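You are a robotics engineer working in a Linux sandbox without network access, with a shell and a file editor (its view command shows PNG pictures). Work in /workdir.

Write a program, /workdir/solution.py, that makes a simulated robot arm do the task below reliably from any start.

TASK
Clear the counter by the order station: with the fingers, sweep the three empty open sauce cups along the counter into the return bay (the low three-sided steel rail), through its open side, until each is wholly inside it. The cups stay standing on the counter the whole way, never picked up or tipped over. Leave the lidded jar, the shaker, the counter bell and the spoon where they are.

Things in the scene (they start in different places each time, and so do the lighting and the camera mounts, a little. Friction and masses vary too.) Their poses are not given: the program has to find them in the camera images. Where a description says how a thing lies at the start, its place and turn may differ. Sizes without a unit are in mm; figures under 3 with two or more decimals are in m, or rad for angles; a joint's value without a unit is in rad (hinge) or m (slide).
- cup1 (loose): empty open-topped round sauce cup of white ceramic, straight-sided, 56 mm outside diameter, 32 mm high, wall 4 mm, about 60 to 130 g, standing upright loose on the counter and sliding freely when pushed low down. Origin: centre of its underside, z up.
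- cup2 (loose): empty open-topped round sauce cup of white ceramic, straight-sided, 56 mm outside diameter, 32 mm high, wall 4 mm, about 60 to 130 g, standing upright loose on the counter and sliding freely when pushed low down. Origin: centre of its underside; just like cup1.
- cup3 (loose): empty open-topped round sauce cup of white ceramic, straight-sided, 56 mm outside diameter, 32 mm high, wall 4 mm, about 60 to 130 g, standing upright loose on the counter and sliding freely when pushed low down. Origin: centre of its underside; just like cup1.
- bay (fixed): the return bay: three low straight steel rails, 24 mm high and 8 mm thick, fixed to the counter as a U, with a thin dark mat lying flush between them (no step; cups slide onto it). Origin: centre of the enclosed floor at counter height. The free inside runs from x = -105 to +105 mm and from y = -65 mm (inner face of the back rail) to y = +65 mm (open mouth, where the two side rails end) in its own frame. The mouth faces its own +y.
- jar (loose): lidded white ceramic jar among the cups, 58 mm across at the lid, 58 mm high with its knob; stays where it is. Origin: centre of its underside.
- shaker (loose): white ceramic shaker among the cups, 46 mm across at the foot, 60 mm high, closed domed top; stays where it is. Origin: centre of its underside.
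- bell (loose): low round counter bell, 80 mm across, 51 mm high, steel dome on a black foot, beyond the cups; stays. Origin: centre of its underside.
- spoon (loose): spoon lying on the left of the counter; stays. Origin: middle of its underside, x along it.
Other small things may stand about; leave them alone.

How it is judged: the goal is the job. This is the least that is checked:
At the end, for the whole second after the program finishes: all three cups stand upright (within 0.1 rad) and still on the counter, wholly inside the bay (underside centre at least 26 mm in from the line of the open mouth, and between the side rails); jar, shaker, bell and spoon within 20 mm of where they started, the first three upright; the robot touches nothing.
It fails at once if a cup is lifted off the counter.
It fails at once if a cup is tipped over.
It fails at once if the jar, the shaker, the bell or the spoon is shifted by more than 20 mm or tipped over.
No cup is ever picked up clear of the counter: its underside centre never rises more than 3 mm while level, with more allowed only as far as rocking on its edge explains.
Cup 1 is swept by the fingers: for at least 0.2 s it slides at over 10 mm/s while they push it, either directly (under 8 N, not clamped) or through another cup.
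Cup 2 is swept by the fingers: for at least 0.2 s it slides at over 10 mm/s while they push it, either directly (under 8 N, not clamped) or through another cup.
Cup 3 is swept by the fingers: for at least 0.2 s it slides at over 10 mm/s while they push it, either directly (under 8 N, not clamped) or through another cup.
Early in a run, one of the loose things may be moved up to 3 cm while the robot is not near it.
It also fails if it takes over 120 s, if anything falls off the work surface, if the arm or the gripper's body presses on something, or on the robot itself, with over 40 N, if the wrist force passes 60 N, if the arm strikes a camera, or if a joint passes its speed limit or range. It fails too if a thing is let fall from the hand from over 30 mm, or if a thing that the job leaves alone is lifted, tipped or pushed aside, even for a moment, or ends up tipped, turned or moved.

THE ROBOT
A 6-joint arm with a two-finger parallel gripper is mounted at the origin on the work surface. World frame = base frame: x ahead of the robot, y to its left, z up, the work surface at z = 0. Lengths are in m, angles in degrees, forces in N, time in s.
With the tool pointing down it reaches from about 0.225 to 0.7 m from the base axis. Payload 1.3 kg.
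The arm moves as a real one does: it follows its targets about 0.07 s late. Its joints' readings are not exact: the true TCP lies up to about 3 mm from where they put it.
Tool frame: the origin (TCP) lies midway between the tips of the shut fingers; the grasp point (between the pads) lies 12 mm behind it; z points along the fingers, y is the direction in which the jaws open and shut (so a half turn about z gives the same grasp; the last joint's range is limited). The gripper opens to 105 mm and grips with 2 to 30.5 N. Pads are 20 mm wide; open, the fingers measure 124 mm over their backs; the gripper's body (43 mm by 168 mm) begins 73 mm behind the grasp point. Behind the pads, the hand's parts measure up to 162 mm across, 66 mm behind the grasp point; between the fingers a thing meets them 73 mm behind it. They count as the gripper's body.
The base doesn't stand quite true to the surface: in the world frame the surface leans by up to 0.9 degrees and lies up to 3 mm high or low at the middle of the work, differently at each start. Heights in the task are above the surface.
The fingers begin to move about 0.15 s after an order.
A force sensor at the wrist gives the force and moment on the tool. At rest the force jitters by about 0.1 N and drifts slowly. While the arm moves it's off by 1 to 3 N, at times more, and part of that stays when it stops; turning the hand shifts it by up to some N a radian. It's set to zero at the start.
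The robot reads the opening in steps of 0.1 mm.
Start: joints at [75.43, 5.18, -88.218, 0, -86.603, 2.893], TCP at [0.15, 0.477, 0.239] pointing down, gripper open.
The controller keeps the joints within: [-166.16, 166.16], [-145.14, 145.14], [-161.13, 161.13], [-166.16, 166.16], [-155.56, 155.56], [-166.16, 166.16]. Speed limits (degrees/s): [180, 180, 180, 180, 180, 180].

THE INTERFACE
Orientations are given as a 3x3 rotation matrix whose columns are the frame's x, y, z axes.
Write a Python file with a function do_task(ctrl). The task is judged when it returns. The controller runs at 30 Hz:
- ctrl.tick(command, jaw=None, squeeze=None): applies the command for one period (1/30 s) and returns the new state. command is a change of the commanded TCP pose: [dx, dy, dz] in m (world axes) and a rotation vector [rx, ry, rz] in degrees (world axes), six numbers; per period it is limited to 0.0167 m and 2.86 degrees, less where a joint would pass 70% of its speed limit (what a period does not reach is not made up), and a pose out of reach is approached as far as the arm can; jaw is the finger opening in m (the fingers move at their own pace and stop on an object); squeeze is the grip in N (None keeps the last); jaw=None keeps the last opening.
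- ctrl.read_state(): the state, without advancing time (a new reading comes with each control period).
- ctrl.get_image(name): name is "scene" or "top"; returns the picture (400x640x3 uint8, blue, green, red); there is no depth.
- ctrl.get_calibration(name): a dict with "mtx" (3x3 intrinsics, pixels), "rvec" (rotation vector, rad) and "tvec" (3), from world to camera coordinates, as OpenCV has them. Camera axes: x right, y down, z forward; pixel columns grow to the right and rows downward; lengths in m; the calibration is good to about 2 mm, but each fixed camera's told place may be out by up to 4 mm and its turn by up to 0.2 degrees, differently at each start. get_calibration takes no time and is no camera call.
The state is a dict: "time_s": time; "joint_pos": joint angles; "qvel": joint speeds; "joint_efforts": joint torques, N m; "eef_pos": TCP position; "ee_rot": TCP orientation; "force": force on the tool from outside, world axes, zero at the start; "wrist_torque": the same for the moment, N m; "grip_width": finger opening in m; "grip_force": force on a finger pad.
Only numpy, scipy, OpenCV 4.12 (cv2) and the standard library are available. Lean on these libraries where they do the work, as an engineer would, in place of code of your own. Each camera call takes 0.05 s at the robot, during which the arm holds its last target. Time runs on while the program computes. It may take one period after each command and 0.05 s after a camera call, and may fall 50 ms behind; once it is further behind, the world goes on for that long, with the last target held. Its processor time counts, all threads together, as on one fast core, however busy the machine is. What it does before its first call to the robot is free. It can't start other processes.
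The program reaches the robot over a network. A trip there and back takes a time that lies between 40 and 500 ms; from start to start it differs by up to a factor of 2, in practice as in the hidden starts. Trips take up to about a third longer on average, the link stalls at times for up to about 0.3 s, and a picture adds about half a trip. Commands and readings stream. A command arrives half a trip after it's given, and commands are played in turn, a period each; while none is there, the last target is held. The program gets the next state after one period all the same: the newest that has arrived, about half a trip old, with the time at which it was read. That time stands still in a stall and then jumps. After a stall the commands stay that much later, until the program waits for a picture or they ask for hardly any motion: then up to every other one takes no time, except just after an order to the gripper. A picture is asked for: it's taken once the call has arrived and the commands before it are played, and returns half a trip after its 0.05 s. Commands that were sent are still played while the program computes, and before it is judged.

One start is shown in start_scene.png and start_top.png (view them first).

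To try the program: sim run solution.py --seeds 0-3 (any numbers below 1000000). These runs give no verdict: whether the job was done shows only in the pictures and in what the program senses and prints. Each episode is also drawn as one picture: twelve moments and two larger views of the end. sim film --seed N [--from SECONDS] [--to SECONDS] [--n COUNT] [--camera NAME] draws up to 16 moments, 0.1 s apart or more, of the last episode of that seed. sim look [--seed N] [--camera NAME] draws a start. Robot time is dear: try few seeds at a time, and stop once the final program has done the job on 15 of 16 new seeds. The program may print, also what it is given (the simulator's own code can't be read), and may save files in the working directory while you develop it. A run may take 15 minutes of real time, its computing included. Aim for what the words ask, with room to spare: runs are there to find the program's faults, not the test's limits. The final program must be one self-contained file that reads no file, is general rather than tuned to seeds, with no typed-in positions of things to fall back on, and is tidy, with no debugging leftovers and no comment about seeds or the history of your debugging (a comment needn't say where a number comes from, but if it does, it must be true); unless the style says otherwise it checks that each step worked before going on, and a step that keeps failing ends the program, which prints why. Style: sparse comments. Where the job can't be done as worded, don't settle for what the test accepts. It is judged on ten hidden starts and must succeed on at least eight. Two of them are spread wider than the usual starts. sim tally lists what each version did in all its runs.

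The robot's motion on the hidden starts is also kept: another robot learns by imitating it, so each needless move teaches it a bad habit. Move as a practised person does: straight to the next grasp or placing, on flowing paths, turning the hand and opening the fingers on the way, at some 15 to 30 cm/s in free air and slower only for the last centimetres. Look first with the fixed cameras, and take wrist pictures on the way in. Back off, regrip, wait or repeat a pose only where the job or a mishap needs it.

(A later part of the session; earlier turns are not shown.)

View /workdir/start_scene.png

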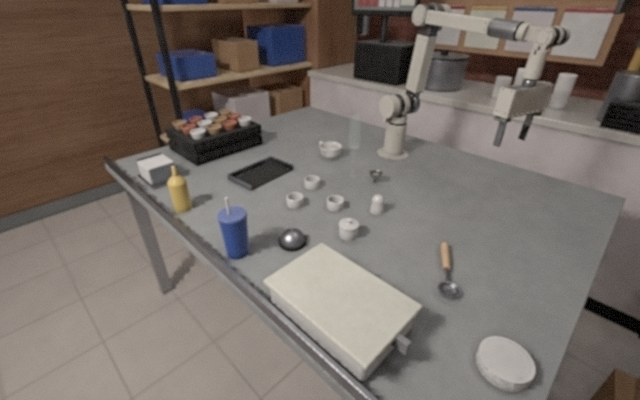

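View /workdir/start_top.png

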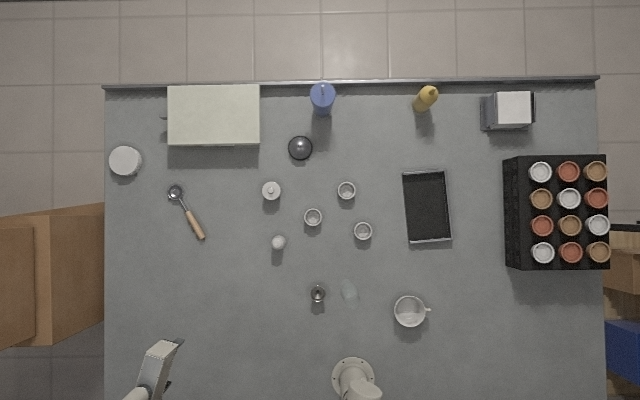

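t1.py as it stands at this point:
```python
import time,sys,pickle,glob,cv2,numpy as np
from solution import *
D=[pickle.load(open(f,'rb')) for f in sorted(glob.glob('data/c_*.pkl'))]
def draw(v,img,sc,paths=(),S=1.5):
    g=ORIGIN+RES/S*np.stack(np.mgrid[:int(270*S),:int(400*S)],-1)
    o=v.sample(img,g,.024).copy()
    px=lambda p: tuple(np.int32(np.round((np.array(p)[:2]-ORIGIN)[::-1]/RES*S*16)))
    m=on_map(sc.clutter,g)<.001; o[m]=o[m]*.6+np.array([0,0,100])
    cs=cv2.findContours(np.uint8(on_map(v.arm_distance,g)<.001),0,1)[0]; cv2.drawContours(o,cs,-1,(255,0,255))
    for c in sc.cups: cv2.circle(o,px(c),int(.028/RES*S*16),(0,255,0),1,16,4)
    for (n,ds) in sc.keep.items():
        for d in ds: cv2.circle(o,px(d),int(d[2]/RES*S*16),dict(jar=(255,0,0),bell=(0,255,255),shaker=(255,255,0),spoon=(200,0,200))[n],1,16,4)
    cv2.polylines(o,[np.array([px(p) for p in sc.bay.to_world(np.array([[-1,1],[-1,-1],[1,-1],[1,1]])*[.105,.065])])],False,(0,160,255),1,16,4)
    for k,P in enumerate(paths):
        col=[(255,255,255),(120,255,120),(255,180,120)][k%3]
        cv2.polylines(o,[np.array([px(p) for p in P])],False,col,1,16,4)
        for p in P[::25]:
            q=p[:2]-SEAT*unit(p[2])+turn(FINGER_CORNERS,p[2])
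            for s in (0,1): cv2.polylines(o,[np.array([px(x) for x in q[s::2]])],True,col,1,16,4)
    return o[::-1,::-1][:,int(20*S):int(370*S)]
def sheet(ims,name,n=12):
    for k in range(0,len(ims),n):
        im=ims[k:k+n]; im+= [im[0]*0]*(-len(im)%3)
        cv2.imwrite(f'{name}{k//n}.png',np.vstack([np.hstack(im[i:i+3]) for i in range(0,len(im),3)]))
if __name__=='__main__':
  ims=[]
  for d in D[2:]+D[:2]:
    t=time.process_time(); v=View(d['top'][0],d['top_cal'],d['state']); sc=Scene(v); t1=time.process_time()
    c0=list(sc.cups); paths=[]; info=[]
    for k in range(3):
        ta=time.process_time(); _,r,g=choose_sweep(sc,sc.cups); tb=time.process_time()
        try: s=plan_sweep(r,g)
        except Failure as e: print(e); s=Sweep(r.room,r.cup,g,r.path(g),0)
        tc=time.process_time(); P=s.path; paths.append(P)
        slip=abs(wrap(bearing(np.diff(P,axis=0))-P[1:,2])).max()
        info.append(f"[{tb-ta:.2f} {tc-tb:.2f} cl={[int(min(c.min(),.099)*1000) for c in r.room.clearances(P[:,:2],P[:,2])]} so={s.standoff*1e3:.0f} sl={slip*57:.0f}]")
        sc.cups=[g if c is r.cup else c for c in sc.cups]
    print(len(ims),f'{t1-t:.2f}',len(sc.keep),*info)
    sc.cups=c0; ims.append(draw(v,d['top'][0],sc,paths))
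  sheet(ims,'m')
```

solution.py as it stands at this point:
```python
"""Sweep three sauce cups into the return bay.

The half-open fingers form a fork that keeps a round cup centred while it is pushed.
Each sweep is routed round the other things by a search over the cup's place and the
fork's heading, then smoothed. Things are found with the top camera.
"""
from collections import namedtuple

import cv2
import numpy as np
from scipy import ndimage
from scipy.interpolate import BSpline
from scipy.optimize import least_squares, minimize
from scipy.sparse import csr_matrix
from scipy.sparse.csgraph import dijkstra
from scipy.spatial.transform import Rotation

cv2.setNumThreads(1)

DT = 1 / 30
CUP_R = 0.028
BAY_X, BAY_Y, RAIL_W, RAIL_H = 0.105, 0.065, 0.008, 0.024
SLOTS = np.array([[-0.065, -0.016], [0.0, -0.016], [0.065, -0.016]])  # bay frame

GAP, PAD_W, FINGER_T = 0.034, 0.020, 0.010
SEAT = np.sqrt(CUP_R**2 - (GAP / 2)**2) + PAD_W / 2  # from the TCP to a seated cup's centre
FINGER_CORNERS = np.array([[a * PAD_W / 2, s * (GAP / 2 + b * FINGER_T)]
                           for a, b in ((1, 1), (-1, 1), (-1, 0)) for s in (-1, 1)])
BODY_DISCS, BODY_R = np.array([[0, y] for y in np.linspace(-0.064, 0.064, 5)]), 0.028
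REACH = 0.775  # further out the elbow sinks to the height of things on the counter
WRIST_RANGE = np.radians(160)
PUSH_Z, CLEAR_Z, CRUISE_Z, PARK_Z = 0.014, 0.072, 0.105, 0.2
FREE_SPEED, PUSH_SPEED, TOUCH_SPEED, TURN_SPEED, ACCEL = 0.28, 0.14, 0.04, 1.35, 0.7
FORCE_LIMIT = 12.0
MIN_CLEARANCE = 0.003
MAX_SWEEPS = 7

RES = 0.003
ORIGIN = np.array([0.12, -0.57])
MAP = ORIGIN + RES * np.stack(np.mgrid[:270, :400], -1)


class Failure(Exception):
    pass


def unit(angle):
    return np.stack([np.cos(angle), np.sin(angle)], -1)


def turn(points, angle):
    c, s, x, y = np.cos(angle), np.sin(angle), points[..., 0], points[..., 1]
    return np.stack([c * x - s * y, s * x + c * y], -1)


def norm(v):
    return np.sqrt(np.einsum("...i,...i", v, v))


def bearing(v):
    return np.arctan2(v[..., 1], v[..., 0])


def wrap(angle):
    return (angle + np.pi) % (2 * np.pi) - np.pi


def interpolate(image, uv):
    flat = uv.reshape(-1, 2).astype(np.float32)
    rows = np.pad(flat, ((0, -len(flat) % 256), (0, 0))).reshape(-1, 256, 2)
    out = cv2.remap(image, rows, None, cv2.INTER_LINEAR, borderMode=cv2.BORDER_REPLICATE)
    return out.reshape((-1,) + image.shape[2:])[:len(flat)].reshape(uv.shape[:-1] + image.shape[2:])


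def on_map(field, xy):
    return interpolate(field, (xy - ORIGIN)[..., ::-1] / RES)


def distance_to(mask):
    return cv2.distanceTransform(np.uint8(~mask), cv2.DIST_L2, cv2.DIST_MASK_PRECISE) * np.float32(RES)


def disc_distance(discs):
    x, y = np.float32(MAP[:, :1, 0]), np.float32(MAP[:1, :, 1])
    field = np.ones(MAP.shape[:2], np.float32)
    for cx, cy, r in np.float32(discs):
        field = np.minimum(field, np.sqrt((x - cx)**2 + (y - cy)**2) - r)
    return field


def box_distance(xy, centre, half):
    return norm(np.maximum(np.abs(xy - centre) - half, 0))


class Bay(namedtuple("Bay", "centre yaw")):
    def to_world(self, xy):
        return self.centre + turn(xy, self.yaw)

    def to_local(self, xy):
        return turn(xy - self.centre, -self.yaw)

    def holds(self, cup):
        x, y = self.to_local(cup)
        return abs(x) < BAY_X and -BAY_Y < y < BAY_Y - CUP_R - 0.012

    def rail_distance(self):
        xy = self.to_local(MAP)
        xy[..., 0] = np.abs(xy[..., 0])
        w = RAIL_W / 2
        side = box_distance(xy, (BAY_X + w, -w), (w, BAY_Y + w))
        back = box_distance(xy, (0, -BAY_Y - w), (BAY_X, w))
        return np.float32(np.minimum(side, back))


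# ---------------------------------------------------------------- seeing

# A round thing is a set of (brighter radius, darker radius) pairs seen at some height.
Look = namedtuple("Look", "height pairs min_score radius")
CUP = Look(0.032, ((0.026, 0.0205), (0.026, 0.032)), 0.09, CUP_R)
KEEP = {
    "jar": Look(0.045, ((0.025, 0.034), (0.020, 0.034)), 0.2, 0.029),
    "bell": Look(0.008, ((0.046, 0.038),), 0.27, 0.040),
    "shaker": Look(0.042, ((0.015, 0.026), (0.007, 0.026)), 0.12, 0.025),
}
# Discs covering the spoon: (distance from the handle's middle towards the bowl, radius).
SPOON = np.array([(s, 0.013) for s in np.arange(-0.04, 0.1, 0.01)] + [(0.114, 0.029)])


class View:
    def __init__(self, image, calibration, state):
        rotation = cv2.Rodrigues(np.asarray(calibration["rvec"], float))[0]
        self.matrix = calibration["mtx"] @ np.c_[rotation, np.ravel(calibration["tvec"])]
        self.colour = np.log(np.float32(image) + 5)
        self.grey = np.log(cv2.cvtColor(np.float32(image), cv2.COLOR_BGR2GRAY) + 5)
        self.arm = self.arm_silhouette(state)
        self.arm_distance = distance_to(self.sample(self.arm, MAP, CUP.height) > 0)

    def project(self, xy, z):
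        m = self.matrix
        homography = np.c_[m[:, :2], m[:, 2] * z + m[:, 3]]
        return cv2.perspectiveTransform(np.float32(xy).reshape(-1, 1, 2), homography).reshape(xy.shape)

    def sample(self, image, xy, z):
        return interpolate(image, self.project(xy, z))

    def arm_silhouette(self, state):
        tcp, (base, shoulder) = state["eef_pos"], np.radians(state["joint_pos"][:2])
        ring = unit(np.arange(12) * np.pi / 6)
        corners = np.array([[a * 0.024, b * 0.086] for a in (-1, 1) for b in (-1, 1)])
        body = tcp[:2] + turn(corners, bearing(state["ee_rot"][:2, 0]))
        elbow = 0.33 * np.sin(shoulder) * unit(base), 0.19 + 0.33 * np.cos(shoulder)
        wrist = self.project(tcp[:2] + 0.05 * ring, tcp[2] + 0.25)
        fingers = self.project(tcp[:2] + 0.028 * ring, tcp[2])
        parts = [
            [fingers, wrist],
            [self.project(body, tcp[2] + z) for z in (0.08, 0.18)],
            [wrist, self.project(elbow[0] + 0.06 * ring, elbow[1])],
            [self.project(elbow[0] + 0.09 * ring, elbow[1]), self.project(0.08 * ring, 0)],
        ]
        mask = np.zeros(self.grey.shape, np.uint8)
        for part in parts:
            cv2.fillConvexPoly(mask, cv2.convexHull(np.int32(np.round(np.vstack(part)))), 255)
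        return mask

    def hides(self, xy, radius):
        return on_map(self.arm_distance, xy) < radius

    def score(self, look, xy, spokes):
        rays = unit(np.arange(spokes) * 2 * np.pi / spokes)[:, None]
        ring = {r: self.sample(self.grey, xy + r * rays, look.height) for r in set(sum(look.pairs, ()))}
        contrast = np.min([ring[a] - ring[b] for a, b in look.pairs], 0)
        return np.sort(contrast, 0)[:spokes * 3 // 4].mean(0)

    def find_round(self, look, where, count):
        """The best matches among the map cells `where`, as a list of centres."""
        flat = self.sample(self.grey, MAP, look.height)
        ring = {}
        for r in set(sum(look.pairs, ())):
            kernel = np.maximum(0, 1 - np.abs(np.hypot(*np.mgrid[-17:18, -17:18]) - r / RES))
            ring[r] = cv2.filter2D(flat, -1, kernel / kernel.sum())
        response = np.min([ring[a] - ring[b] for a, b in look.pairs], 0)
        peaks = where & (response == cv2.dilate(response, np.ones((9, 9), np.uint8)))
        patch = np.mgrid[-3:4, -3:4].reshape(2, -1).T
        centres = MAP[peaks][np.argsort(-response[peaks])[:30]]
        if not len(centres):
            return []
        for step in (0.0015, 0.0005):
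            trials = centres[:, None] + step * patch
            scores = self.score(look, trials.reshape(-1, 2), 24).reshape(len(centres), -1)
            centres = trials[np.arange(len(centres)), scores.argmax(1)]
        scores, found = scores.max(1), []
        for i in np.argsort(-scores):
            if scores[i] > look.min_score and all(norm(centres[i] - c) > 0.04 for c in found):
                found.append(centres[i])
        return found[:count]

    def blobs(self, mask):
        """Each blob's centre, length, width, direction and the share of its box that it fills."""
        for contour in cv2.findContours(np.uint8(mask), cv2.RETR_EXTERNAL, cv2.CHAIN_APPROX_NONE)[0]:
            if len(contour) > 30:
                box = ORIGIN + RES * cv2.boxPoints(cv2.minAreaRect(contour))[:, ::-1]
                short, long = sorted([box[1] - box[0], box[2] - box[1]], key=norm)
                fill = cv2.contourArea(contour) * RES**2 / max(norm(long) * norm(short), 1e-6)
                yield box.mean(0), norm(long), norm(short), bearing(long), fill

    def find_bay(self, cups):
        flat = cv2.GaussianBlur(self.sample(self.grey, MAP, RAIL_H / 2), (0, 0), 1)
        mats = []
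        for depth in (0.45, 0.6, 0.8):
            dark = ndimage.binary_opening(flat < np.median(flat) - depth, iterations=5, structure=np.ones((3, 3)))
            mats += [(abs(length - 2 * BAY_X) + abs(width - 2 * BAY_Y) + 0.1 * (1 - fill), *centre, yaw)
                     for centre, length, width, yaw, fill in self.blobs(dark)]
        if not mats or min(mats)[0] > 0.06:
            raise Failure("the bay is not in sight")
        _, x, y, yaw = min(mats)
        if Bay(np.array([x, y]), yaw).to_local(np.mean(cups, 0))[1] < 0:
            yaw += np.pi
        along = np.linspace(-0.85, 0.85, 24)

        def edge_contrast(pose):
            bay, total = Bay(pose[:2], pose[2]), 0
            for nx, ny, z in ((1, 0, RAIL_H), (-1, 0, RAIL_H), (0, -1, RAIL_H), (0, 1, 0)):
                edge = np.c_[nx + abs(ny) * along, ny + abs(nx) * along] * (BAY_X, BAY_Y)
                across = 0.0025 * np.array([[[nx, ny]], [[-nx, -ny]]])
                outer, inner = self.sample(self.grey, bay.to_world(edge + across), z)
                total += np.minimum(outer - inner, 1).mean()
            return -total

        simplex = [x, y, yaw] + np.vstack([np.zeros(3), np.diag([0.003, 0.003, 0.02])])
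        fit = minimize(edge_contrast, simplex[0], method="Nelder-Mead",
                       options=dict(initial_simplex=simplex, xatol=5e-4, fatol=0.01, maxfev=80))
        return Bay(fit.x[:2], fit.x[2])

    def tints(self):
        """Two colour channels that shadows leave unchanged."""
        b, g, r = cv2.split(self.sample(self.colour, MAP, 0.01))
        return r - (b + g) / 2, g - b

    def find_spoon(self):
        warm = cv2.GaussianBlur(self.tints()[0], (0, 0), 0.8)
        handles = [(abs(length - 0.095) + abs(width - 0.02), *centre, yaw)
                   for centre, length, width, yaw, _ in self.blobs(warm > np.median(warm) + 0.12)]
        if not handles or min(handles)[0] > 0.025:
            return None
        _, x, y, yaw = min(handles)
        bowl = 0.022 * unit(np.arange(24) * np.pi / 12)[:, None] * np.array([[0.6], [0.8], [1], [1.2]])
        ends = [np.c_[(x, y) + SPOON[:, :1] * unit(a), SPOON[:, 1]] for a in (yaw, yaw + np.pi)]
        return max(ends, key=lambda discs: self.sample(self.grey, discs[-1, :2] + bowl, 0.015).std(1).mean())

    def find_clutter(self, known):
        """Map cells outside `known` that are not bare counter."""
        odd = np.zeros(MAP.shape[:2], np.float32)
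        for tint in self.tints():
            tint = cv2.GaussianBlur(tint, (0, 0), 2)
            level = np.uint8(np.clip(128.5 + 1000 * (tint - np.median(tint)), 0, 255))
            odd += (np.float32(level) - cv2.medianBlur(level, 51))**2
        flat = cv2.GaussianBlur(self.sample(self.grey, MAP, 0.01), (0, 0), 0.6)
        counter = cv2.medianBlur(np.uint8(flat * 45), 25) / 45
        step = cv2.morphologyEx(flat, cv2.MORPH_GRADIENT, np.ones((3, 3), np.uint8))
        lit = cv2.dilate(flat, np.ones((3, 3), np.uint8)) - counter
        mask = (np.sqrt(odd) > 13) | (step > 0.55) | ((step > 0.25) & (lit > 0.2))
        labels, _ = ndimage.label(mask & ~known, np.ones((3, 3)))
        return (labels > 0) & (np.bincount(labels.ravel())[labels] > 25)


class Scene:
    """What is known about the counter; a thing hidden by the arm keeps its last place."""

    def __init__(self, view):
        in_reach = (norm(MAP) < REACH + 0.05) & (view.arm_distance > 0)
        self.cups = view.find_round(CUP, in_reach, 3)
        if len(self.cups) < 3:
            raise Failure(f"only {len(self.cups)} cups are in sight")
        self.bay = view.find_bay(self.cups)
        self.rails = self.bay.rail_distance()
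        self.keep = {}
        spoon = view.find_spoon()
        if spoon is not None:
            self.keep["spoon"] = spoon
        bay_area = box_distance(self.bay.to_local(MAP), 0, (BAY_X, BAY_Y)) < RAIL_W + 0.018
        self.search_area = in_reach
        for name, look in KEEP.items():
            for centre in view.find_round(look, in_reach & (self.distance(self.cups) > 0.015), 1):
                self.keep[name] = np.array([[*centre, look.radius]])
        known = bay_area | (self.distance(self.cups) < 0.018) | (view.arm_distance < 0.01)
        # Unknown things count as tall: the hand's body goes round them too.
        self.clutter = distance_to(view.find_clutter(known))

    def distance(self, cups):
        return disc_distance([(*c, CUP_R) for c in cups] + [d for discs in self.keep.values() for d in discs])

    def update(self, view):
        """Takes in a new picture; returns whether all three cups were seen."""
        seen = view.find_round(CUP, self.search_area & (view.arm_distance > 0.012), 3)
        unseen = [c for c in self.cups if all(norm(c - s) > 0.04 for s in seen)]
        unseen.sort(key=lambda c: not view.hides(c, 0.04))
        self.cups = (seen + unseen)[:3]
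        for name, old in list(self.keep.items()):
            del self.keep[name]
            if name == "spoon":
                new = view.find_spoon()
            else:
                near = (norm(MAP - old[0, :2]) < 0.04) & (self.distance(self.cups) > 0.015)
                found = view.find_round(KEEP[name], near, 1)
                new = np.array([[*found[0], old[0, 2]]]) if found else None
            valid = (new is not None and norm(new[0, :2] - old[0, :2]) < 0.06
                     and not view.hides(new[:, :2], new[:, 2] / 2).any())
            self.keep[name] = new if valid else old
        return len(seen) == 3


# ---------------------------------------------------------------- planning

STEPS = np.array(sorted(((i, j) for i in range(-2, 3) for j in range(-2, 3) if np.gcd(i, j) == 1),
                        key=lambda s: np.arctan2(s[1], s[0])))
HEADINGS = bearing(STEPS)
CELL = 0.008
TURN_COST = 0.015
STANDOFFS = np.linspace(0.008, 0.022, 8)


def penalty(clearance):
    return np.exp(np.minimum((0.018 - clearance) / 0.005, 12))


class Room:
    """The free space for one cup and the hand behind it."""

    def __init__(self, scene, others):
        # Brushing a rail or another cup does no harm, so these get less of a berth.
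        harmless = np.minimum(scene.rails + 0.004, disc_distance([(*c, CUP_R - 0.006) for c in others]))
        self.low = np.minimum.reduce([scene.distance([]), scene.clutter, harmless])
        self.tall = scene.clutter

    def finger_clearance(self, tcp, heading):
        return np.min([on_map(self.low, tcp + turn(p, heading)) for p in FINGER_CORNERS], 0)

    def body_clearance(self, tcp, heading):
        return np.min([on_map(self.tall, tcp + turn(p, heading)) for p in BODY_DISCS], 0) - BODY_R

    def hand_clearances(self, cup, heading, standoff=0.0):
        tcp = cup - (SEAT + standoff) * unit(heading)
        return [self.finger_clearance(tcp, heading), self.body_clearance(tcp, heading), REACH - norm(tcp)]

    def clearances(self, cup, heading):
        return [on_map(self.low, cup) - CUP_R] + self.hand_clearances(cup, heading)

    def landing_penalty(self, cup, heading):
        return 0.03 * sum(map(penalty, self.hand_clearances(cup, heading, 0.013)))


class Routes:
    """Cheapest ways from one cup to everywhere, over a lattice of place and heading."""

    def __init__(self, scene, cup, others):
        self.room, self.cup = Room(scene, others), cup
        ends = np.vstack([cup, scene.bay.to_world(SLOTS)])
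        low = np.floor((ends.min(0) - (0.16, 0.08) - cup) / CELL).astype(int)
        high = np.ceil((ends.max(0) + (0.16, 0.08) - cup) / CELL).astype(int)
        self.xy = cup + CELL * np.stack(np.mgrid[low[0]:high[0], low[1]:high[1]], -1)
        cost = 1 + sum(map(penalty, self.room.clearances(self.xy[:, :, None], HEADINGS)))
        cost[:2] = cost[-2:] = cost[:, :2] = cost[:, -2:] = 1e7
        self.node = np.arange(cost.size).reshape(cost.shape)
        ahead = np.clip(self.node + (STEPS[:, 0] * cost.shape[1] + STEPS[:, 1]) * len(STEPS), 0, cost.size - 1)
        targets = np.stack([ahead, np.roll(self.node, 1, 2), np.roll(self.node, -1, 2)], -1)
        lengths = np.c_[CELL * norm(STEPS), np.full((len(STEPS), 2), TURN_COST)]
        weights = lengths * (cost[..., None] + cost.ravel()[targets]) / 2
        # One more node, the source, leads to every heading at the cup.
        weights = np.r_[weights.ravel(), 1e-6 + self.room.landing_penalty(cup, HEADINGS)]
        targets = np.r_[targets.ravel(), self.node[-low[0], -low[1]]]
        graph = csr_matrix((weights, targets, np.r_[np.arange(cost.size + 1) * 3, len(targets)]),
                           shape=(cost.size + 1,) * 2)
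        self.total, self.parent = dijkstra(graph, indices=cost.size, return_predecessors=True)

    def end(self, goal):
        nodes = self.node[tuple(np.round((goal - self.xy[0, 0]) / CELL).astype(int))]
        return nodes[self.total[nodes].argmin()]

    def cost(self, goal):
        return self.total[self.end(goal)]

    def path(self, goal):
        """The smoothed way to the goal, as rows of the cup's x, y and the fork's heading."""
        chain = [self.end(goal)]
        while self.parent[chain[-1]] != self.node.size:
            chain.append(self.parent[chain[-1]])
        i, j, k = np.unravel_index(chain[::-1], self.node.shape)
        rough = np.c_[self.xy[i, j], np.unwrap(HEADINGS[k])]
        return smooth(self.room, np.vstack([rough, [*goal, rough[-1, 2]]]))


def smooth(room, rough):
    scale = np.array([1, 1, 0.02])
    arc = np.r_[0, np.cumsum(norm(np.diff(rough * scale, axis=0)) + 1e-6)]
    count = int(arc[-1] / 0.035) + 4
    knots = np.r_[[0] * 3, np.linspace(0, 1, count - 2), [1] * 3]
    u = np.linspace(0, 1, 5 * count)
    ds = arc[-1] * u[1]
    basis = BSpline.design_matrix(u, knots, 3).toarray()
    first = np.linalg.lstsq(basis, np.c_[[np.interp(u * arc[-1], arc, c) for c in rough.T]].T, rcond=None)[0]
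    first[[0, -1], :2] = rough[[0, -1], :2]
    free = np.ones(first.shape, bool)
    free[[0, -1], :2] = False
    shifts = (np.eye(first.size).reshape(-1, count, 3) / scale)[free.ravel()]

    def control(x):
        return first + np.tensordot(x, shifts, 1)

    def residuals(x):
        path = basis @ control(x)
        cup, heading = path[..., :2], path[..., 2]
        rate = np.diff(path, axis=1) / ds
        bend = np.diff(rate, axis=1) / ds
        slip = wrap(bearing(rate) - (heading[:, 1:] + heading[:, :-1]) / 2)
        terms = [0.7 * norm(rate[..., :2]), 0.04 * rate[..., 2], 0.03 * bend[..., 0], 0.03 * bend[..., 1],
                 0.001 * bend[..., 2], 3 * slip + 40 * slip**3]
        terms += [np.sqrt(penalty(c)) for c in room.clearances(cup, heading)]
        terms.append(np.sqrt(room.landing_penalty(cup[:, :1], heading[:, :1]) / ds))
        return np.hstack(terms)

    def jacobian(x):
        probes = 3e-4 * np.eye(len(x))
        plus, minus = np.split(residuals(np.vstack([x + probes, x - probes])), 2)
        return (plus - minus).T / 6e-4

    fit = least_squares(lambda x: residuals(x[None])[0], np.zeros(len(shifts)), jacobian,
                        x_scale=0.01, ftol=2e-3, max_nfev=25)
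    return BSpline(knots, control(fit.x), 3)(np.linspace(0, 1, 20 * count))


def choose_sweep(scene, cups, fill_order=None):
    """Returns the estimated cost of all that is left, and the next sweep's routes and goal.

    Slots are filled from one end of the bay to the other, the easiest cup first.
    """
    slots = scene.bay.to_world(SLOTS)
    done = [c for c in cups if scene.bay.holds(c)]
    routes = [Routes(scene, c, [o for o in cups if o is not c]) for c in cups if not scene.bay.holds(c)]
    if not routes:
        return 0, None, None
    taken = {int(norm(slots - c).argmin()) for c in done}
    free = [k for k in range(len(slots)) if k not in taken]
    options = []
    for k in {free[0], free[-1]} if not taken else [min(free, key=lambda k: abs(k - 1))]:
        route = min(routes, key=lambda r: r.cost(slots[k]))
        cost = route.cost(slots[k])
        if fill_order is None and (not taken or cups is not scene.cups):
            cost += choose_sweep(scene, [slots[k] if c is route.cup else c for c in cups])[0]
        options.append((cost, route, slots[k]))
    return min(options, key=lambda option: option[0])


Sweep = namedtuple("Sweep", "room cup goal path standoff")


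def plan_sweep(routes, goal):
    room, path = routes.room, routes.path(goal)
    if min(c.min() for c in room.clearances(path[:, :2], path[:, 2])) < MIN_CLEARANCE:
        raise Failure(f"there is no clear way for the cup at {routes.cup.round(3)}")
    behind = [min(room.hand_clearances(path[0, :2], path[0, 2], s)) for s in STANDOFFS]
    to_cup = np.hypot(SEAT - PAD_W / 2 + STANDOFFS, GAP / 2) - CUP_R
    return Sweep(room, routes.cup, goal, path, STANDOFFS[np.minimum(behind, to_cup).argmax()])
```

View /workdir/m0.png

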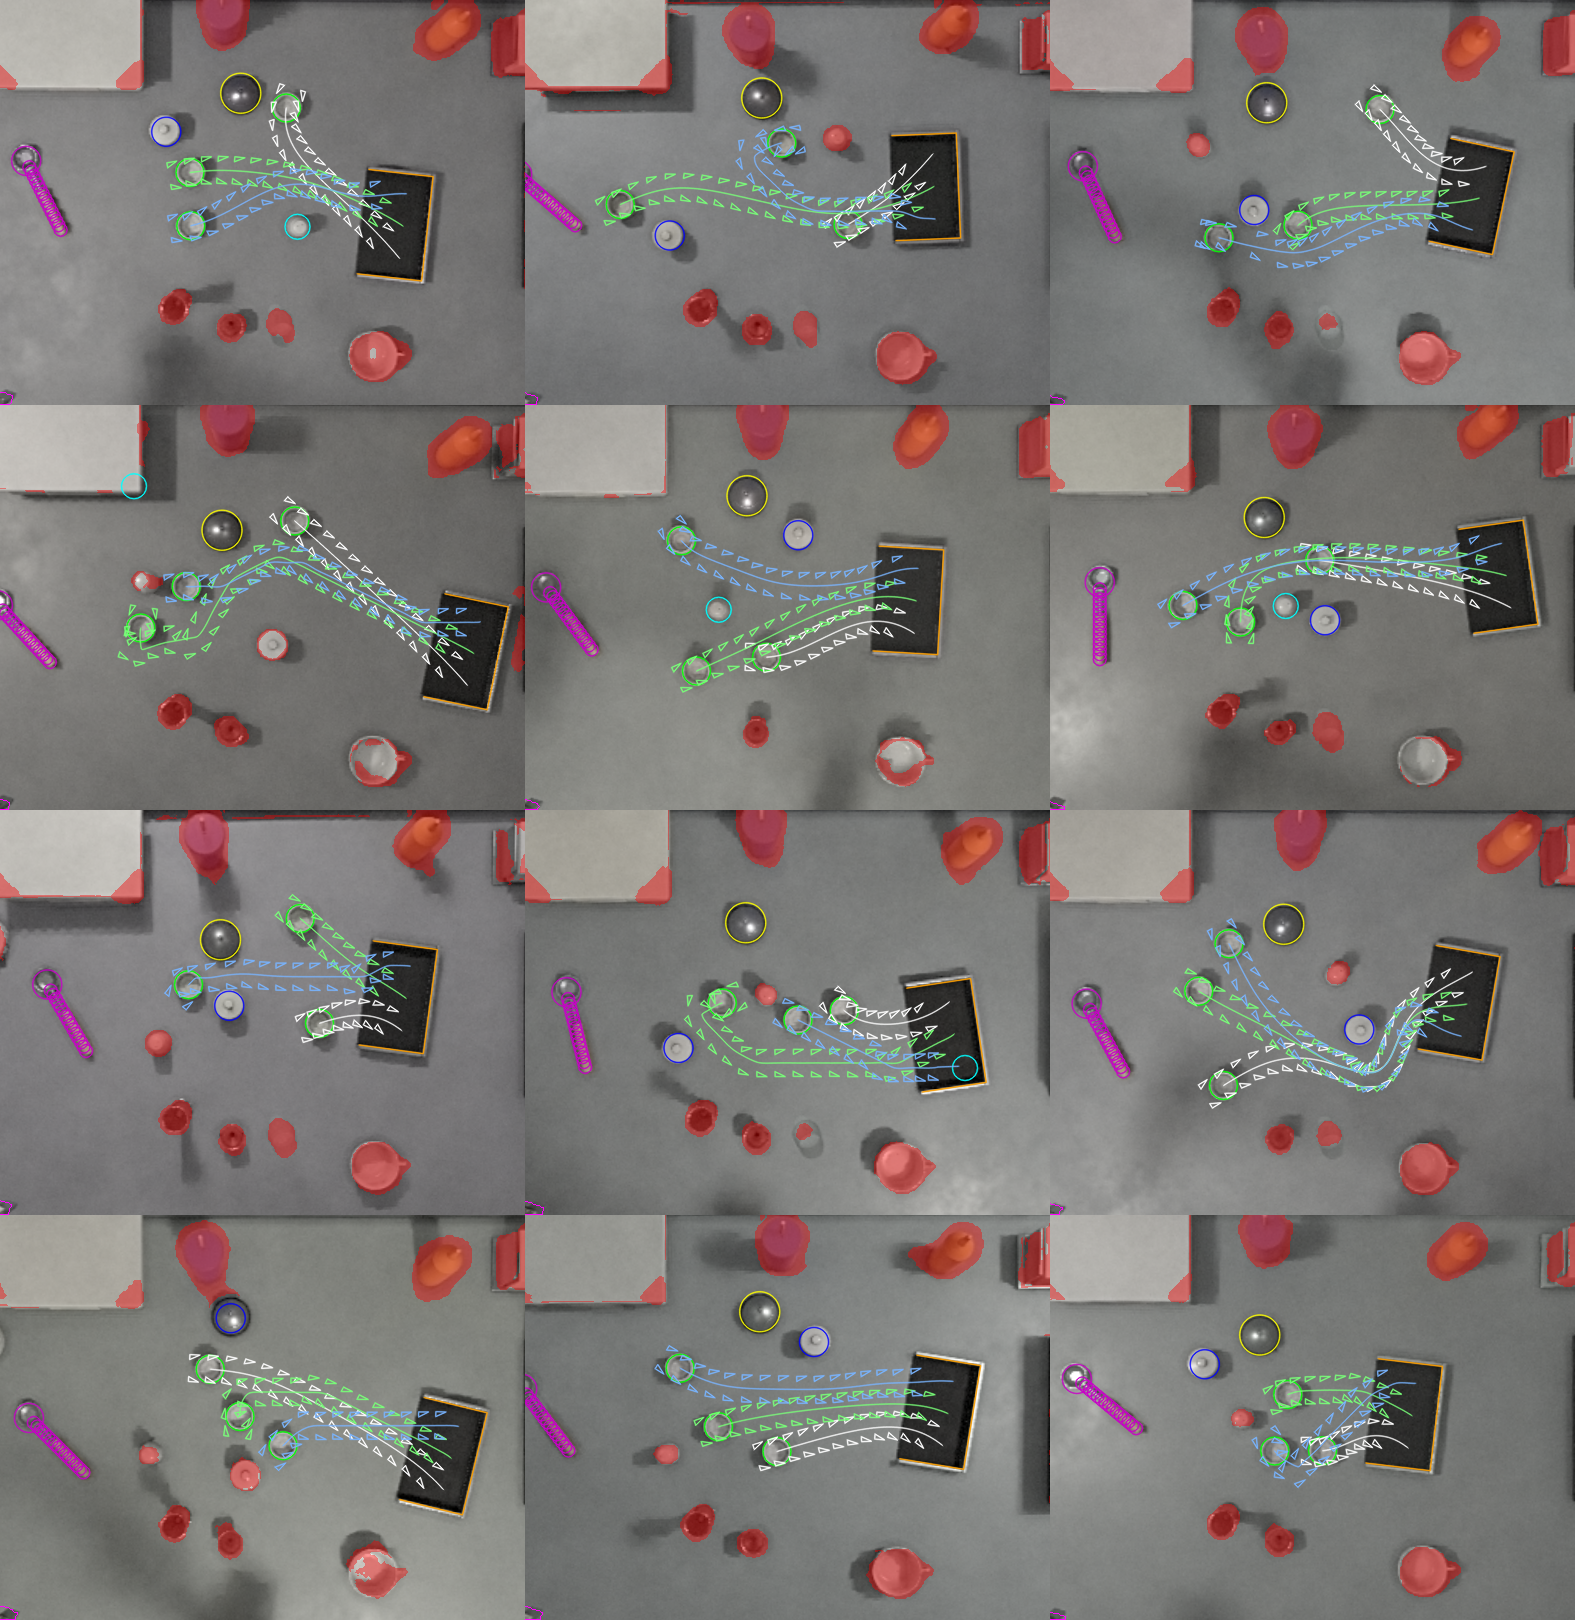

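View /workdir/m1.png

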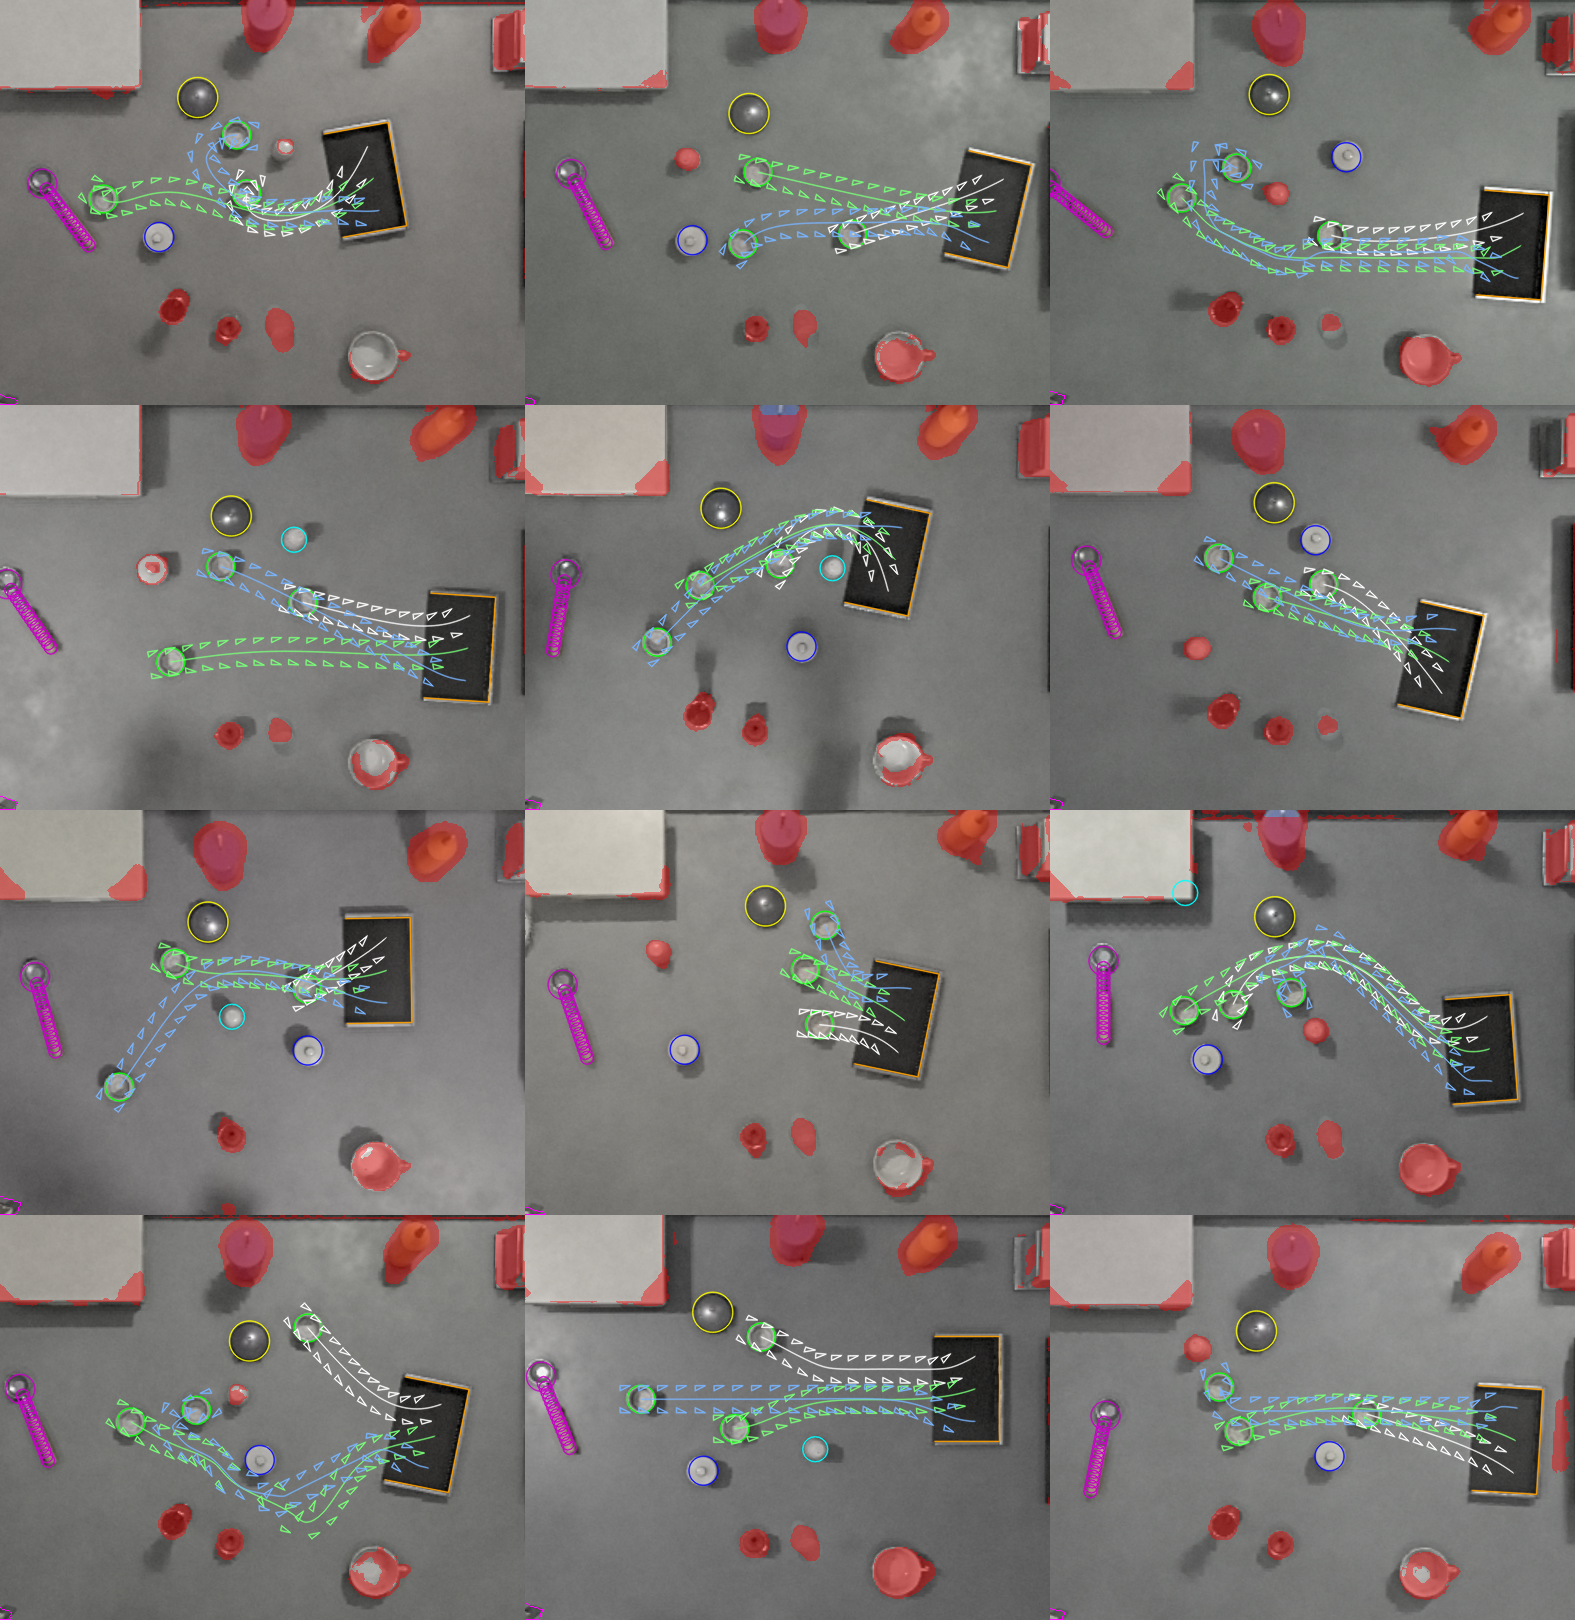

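```bash
cd /workdir; cat > ed.py <<'E'
import re
s=open('solution.py').read()
def rep(a,b):
    global s
    assert s.count(a)==1,(s.count(a),a)
    s=s.replace(a,b)
def between(a,b,new):
    global s
    i=s.index(a); j=s.index(b,i) if b else len(s)
    s=s[:i]+new+s[j:]
rep("MAP = ORIGIN + RES * np.stack(np.mgrid[:270, :400], -1)","MAP = np.float32(ORIGIN + RES * np.stack(np.mgrid[:270, :400], -1))")
rep("ORIGIN = np.array([0.12, -0.57])","ORIGIN = np.float32([0.12, -0.57])")
between("def interpolate","def distance_to",'''def interpolate(image, uv):
    rows = np.asarray(uv, np.float32).reshape(len(uv) if uv.ndim > 1 else 1, -1, 2)
    out = cv2.remap(image, rows, None, cv2.INTER_LINEAR, borderMode=cv2.BORDER_REPLICATE)
    return out.reshape(uv.shape[:-1] + image.shape[2:])


def on_map(field, xy):
    uv = np.stack([xy[..., 1] - ORIGIN[1], xy[..., 0] - ORIGIN[0]], -1, dtype=np.float32)
    return interpolate(field, uv / RES)


''')
rep("x, y = np.float32(MAP[:, :1, 0]), np.float32(MAP[:1, :, 1])","x, y = MAP[:, :1, 0], MAP[:1, :, 1]")
between("# A round thing","# Discs covering",'''# A round thing shows as pairs of (brighter, darker) ring radii at some height. Brightness is
# cut off at `floor` from the counter's, so that a dark surround does not make a thing white.
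Look = namedtuple("Look", "height pairs floor min_score radius")
CUP = Look(0.032, ((0.026, 0.0205), (0.026, 0.032)), -1.0, 0.07, CUP_R)
KEEP = {
    "bell": Look(0.008, ((0.046, 0.038),), -2.0, 0.22, 0.040),
    "jar": Look(0.045, ((0.025, 0.034), (0.020, 0.034)), -0.2, 0.15, 0.029),
    "shaker": Look(0.042, ((0.014, 0.026), (0.007, 0.026)), -0.2, 0.08, 0.025),
}
''')
rep('''        self.arm = self.arm_silhouette(state)
        self.arm_distance = distance_to(self.sample(self.arm, MAP, CUP.height) > 0)
''','''        self.counter = np.median(self.sample(self.grey, MAP[::4, ::4], 0))
        self.arm_distance = distance_to(self.sample(self.arm_silhouette(state), MAP, CUP.height) > 0)
        b, g, r = cv2.split(self.sample(np.log(np.float32(image) + 5), MAP, 0.01))
        # Two colour channels that shadows leave unchanged.
        self.tints = [tint - np.median(tint[::4, ::4]) for tint in (r - (b + g) / 2, g - b)]
''')
rep("        self.colour = np.log(np.float32(image) + 5)\n","")
between("    def score(self","    def blobs",'''    def find_round(self, look, where, count):
        """The centres of the best matches among the map cells `where`."""
        grey = np.maximum(self.grey, self.counter + look.floor)
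        radii = set(sum(look.pairs, ()))

        def contrast(xy, spokes):
            rays = np.float32(unit(np.arange(spokes) * 2 * np.pi / spokes))[:, None]
            ring = {r: self.sample(grey, xy + r * rays, look.height) for r in radii}
            return np.min([ring[a] - ring[b] for a, b in look.pairs], 0)

        if not where.any():
            return []
        rough = np.full(where.shape, -1, np.float32)
        rough[where] = np.sort(contrast(MAP[where], 6), 0)[:4].mean(0)
        peaks = where & (rough == cv2.dilate(rough, np.ones((9, 9), np.uint8)))
        centres = MAP[peaks][np.argsort(-rough[peaks])[:4 * count + 2]]
        patch = np.mgrid[-3:4, -3:4].reshape(2, -1).T
        for step in (0.0015, 0.0005):
            trials = centres[:, None] + step * patch
            scores = np.sort(contrast(trials.reshape(-1, 2), 24), 0)[:12].mean(0).reshape(len(centres), -1)
            centres = trials[np.arange(len(centres)), scores.argmax(1)]
        scores, found = scores.max(1), []
        for i in np.argsort(-scores):
            if scores[i] > look.min_score and all(norm(centres[i] - c) > 0.04 for c in found):
                found.append(centres[i])
        return found[:count]

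''')
rep('''            dark = ndimage.binary_opening(flat < np.median(flat) - depth, iterations=5, structure=np.ones((3, 3)))
''','''            dark = cv2.morphologyEx(np.uint8(flat < self.counter - depth), cv2.MORPH_OPEN, np.ones((11, 11)))
''')
between("    def tints","    def find_spoon","")
rep("self.tints()[0]","self.tints[0]")
rep("warm > np.median(warm) + 0.12","warm > 0.12")
between("    def find_clutter","    def distance(self, cups)",'''    def find_clutter(self, known_distance):
        """The map cells that are neither bare counter nor a known thing or its shadow."""
        levels = [np.uint8(np.clip(128.5 + 1000 * cv2.GaussianBlur(t, (0, 0), 2), 0, 255)) for t in self.tints]
        odd = np.hypot(*[np.float32(level) - cv2.medianBlur(level, 51) for level in levels])
        peak = cv2.dilate(odd, np.ones((11, 11)))
        flat = cv2.GaussianBlur(self.sample(self.grey, MAP, 0.01), (0, 0), 0.6) - self.counter
        bright, dark = cv2.dilate(flat, None), cv2.erode(flat, None)
        edge = (bright - dark > 0.6) | ((bright - dark > 0.22) & (bright > 0.3))
        mask = edge | ((peak > 12) & (odd > np.maximum(7, 0.45 * peak)))
        labels, count = ndimage.label(mask & (known_distance > 0.012), np.ones((3, 3)))
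        real = np.zeros(count + 1, bool)
        for label, cells in ndimage.value_indices(labels, ignore_value=0).items():
            d = known_distance[cells]
            real[label] = len(d) > 20 and (d.min() > 0.018 or d.max() > 0.075)
        return real[labels]


class Scene:
    """What is known about the counter; a thing hidden by the arm keeps its last place."""

    def __init__(self, view):
        self.in_reach = np.abs(norm(MAP) - 0.53) < 0.25
        self.cups = view.find_round(CUP, self.in_reach & (view.arm_distance > 0), 3)
        if len(self.cups) < 3:
            raise Failure(f"only {len(self.cups)} cups are in sight")
        self.bay = view.find_bay(self.cups)
        self.rails = self.bay.rail_distance()
        to_bay = box_distance(self.bay.to_local(MAP), 0, (BAY_X + RAIL_W, BAY_Y + RAIL_W))
        spoon = view.find_spoon()
        self.keep = {} if spoon is None else {"spoon": spoon}
        near_cups = (norm(MAP - np.mean(self.cups, 0)) < 0.38) & (norm(MAP) < 0.82) & (to_bay > 0)
        for name, look in KEEP.items():
            for centre in view.find_round(look, near_cups & (self.distance(self.cups) > 0.015), 1):
                self.keep[name] = np.array([[*centre, look.radius]])
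        # Unknown things count as tall: the hand's body goes round them too.
        self.clutter = distance_to(view.find_clutter(np.minimum(to_bay, self.distance(self.cups))))

''')
rep("self.search_area &","self.in_reach &")
between("    def finger_clearance","    def clearances",'''    def finger_clearance(self, tcp, heading):
        return np.min(on_map(self.low, place(FINGER_CORNERS, tcp, heading)), 0)

    def body_clearance(self, tcp, heading):
        return np.min(on_map(self.tall, place(BODY_DISCS, tcp, heading)), 0) - BODY_R

    def hand_clearances(self, cup, heading, standoff=0.0):
        tcp = np.float32(cup - (SEAT + standoff) * unit(heading))
        return [self.finger_clearance(tcp, heading), self.body_clearance(tcp, heading), REACH - norm(tcp)]

''')
rep('''def penalty(''','''def place(points, tcp, heading):
    """Points of the hand for each of an array of poses, along a new first axis."""
    return tcp + np.float32(turn(points.reshape((-1,) + (1,) * (tcp.ndim - 1) + (2,)), heading))


def penalty(''')
between("def choose_sweep","",'''Sweep = namedtuple("Sweep", "room cup path standoff")


def choose_sweep(scene):
    """The easiest cup goes next; the bay is filled from its more awkward end to the other."""
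    slots = scene.bay.to_world(SLOTS)
    routes = [Routes(scene, cup) for cup in scene.cups if not scene.bay.holds(cup)]
    free = np.all([norm(slots - cup) > 0.033 for cup in scene.cups if scene.bay.holds(cup)] + [[True] * 3], 0)
    if free[1] and not free.all():
        goal = slots[1]
    else:
        goal = max(slots[free & [True, False, True]], key=lambda slot: sum(r.cost(slot) for r in routes))
    route = min(routes, key=lambda r: r.cost(goal))
    return checked_sweep(route.room, route.cup, route.path(goal))


def checked_sweep(room, cup, path):
    if min(c.min() for c in room.clearances(path[:, :2], path[:, 2])) < MIN_CLEARANCE:
        raise Failure(f"there is no clear way for the cup at {cup.round(3)}")
    behind = [min(room.hand_clearances(cup, path[0, 2], s)) for s in STANDOFFS]
    to_cup = np.hypot(SEAT - PAD_W / 2 + STANDOFFS, GAP / 2) - CUP_R
    return Sweep(room, cup, path, STANDOFFS[np.minimum(behind, to_cup).argmax()])
''')
rep('''    def __init__(self, scene, cup, others):
        self.room, self.cup = Room(scene, others), cup''','''    def __init__(self, scene, cup):
        self.room, self.cup = Room(scene, cup), cup''')
rep('''    def __init__(self, scene, others):
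''','''    def __init__(self, scene, cup):
        others = [c for c in scene.cups if c is not cup]
''')
rep("STANDOFFS = np.linspace(0.008, 0.022, 8)","STANDOFFS = np.linspace(0.008, 0.018, 6)")
open('solution.py','w').write(s)
s=open('t1.py').read()
between("        ta=time","        slip=",'''        ta=tb=time.process_time(); r=choose_sweep(sc); s=r
        tc=time.process_time(); P=s.path; paths.append(P); g=P[-1,:2]
''')
rep("from solution import *","import solution\nfrom solution import *\nsolution.MIN_CLEARANCE=-1")
rep("{tb-ta:.2f} ","")
open('t1.py','w').write(s)
E
python3 ed.py; export OMP_NUM_THREADS=1 OPENBLAS_NUM_THREADS=1; python3 -m cProfile -s cumtime t1.py | grep -v importlib | head -75
```

```text
         598502 function calls (580301 primitive calls) in 2.261 seconds

   Ordered by: cumulative time

   ncalls  tottime  percall  cumtime  percall filename:lineno(function)
       74    0.011    0.000    5.557    0.075 __init__.py:1(<module>)
    553/1    0.014    0.000    2.264    2.264 {built-in method builtins.exec}
        1    0.003    0.003    2.264    2.264 t1.py:1(<module>)
   523/44    0.002    0.000    1.623    0.037 {built-in method builtins.__import__}
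        1    0.007    0.007    1.556    1.556 solution.py:1(<module>)
    28/25    0.000    0.000    1.204    0.048 __init__.py:71(import_module)
7057/5045    0.007    0.000    1.083    0.000 {built-in method builtins.hasattr}
      6/3    0.000    0.000    1.077    0.359 __init__.py:129(__getattr__)
        2    0.001    0.000    1.055    0.527 _support_alternative_backends.py:1(<module>)
        1    0.000    0.000    0.534    0.534 _array_api.py:1(<module>)
        1    0.000    0.000    0.459    0.459 _ndimage_api.py:1(<module>)
       10    0.000    0.000    0.435    0.043 __init__.py:707(__getattr__)
        1    0.000    0.000    0.435    0.435 _interpolation.py:1(<module>)
        1    0.000    0.000    0.428    0.428 _interpolate.py:1(<module>)
        1    0.000    0.000    0.421    0.421 _fitpack_py.py:1(<module>)
        1    0.000    0.000    0.409    0.409 _bsplines.py:1(<module>)
  105/102    0.379    0.004    0.390    0.004 {built-in method _imp.create_dynamic}
        1    0.000    0.000    0.294    0.294 _orthogonal.py:1(<module>)
      112    0.004    0.000    0.238    0.002 _docscrape.py:579(__init__)
      112    0.001    0.000    0.208    0.002 _docscrape.py:140(__init__)
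   105/87    0.059    0.001    0.208    0.002 {built-in method _imp.exec_dynamic}
     1053    0.196    0.000    0.196    0.000 {method 'read' of '_io.BufferedReader' objects}
        1    0.000    0.000    0.194    0.194 f2py2e.py:1(<module>)
      112    0.006    0.000    0.156    0.001 _docscrape.py:388(_parse)
        2    0.000    0.000    0.156    0.078 __config__.py:1(<module>)
      531    0.146    0.000    0.146    0.000 {built-in method marshal.loads}
       68    0.001    0.000    0.144    0.002 _util.py:1202(decorator)
        1    0.002    0.002    0.139    0.139 __init__.py:68(bootstrap)
        1    0.000    0.000    0.133    0.133 capi_maps.py:1(<module>)
     1173    0.005    0.000    0.133    0.000 __init__.py:330(_compile)
      262    0.000    0.000    0.128    0.000 __init__.py:287(compile)
      110    0.001    0.000    0.124    0.001 _compiler.py:743(compile)
        1    0.001    0.001    0.118    0.118 crackfortran.py:1(<module>)
        1    0.000    0.000    0.115    0.115 _optimize.py:1(<module>)
        1    0.000    0.000    0.109    0.109 _arraypad_impl.py:1(<module>)
        1    0.000    0.000    0.107    0.107 _index_tricks_impl.py:1(<module>)
       26    0.105    0.004    0.105    0.004 {built-in method _pickle.load}
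  751/713    0.029    0.000    0.097    0.000 {built-in method builtins.__build_class__}
        1    0.000    0.000    0.093    0.093 defmatrix.py:1(<module>)
        1    0.000    0.000    0.088    0.088 _shgo.py:1(<module>)
        2    0.001    0.000    0.087    0.043 _linalg.py:1(<module>)
        3    0.001    0.000    0.085    0.028 _basic.py:1(<module>)
        2    0.000    0.000    0.083    0.042 multiarray.py:1(<module>)
      110    0.001    0.000    0.071    0.001 _parser.py:970(parse)
       33    0.001    0.000    0.071    0.002 _array_api.py:806(decorator)
        1    0.000    0.000    0.070    0.070 _linprog.py:1(<module>)
  534/110    0.004    0.000    0.069    0.001 _parser.py:451(_parse_sub)
  695/110    0.028    0.000    0.068    0.001 _parser.py:511(_parse)
      606    0.004    0.000    0.062    0.000 _docscrape.py:201(_read_to_next_section)
      633    0.003    0.000    0.060    0.000 _docscrape.py:212(_read_sections)
      243    0.006    0.000    0.058    0.000 _docscrape.py:224(_parse_param_list)
  332/221    0.002    0.000    0.056    0.000 typing.py:426(inner)
     1108    0.008    0.000    0.055    0.000 textwrap.py:419(dedent)
        1    0.030    0.030    0.055    0.055 solution.py:131(__init__)
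        1    0.000    0.000    0.055    0.055 _sketches.py:1(<module>)
        2    0.000    0.000    0.054    0.027 utils.py:1(<module>)
       12    0.001    0.000    0.053    0.004 _util.py:277(decorator)
       23    0.000    0.000    0.051    0.002 _support_alternative_backends.py:46(wrapper)
      110    0.000    0.000    0.050    0.000 _compiler.py:576(_code)
     1054    0.045    0.000    0.045    0.000 {built-in method _io.open_code}
        1    0.000    0.000    0.045    0.045 _minimize.py:1(<module>)
 1283/110    0.020    0.000    0.045    0.000 _compiler.py:37(_compile)
      244    0.044    0.000    0.045    0.000 {built-in method builtins.eval}
     2677    0.040    0.000    0.040    0.000 {built-in method posix.stat}
        1    0.000    0.000    0.039    0.039 _svds.py:1(<module>)
        1    0.000    0.000    0.037    0.037 _testutils.py:1(<module>)
     2182    0.014    0.000    0.036    0.000 _docscrape.py:67(read_to_condition)
      950    0.002    0.000    0.035    0.000 _docscrape.py:573(dedent_lines)
        1    0.000    0.000    0.034    0.034 _rotation_groups.py:1(<module>)
        1    0.000    0.000    0.033    0.033 _linprog_ip.py:1(<module>)
```

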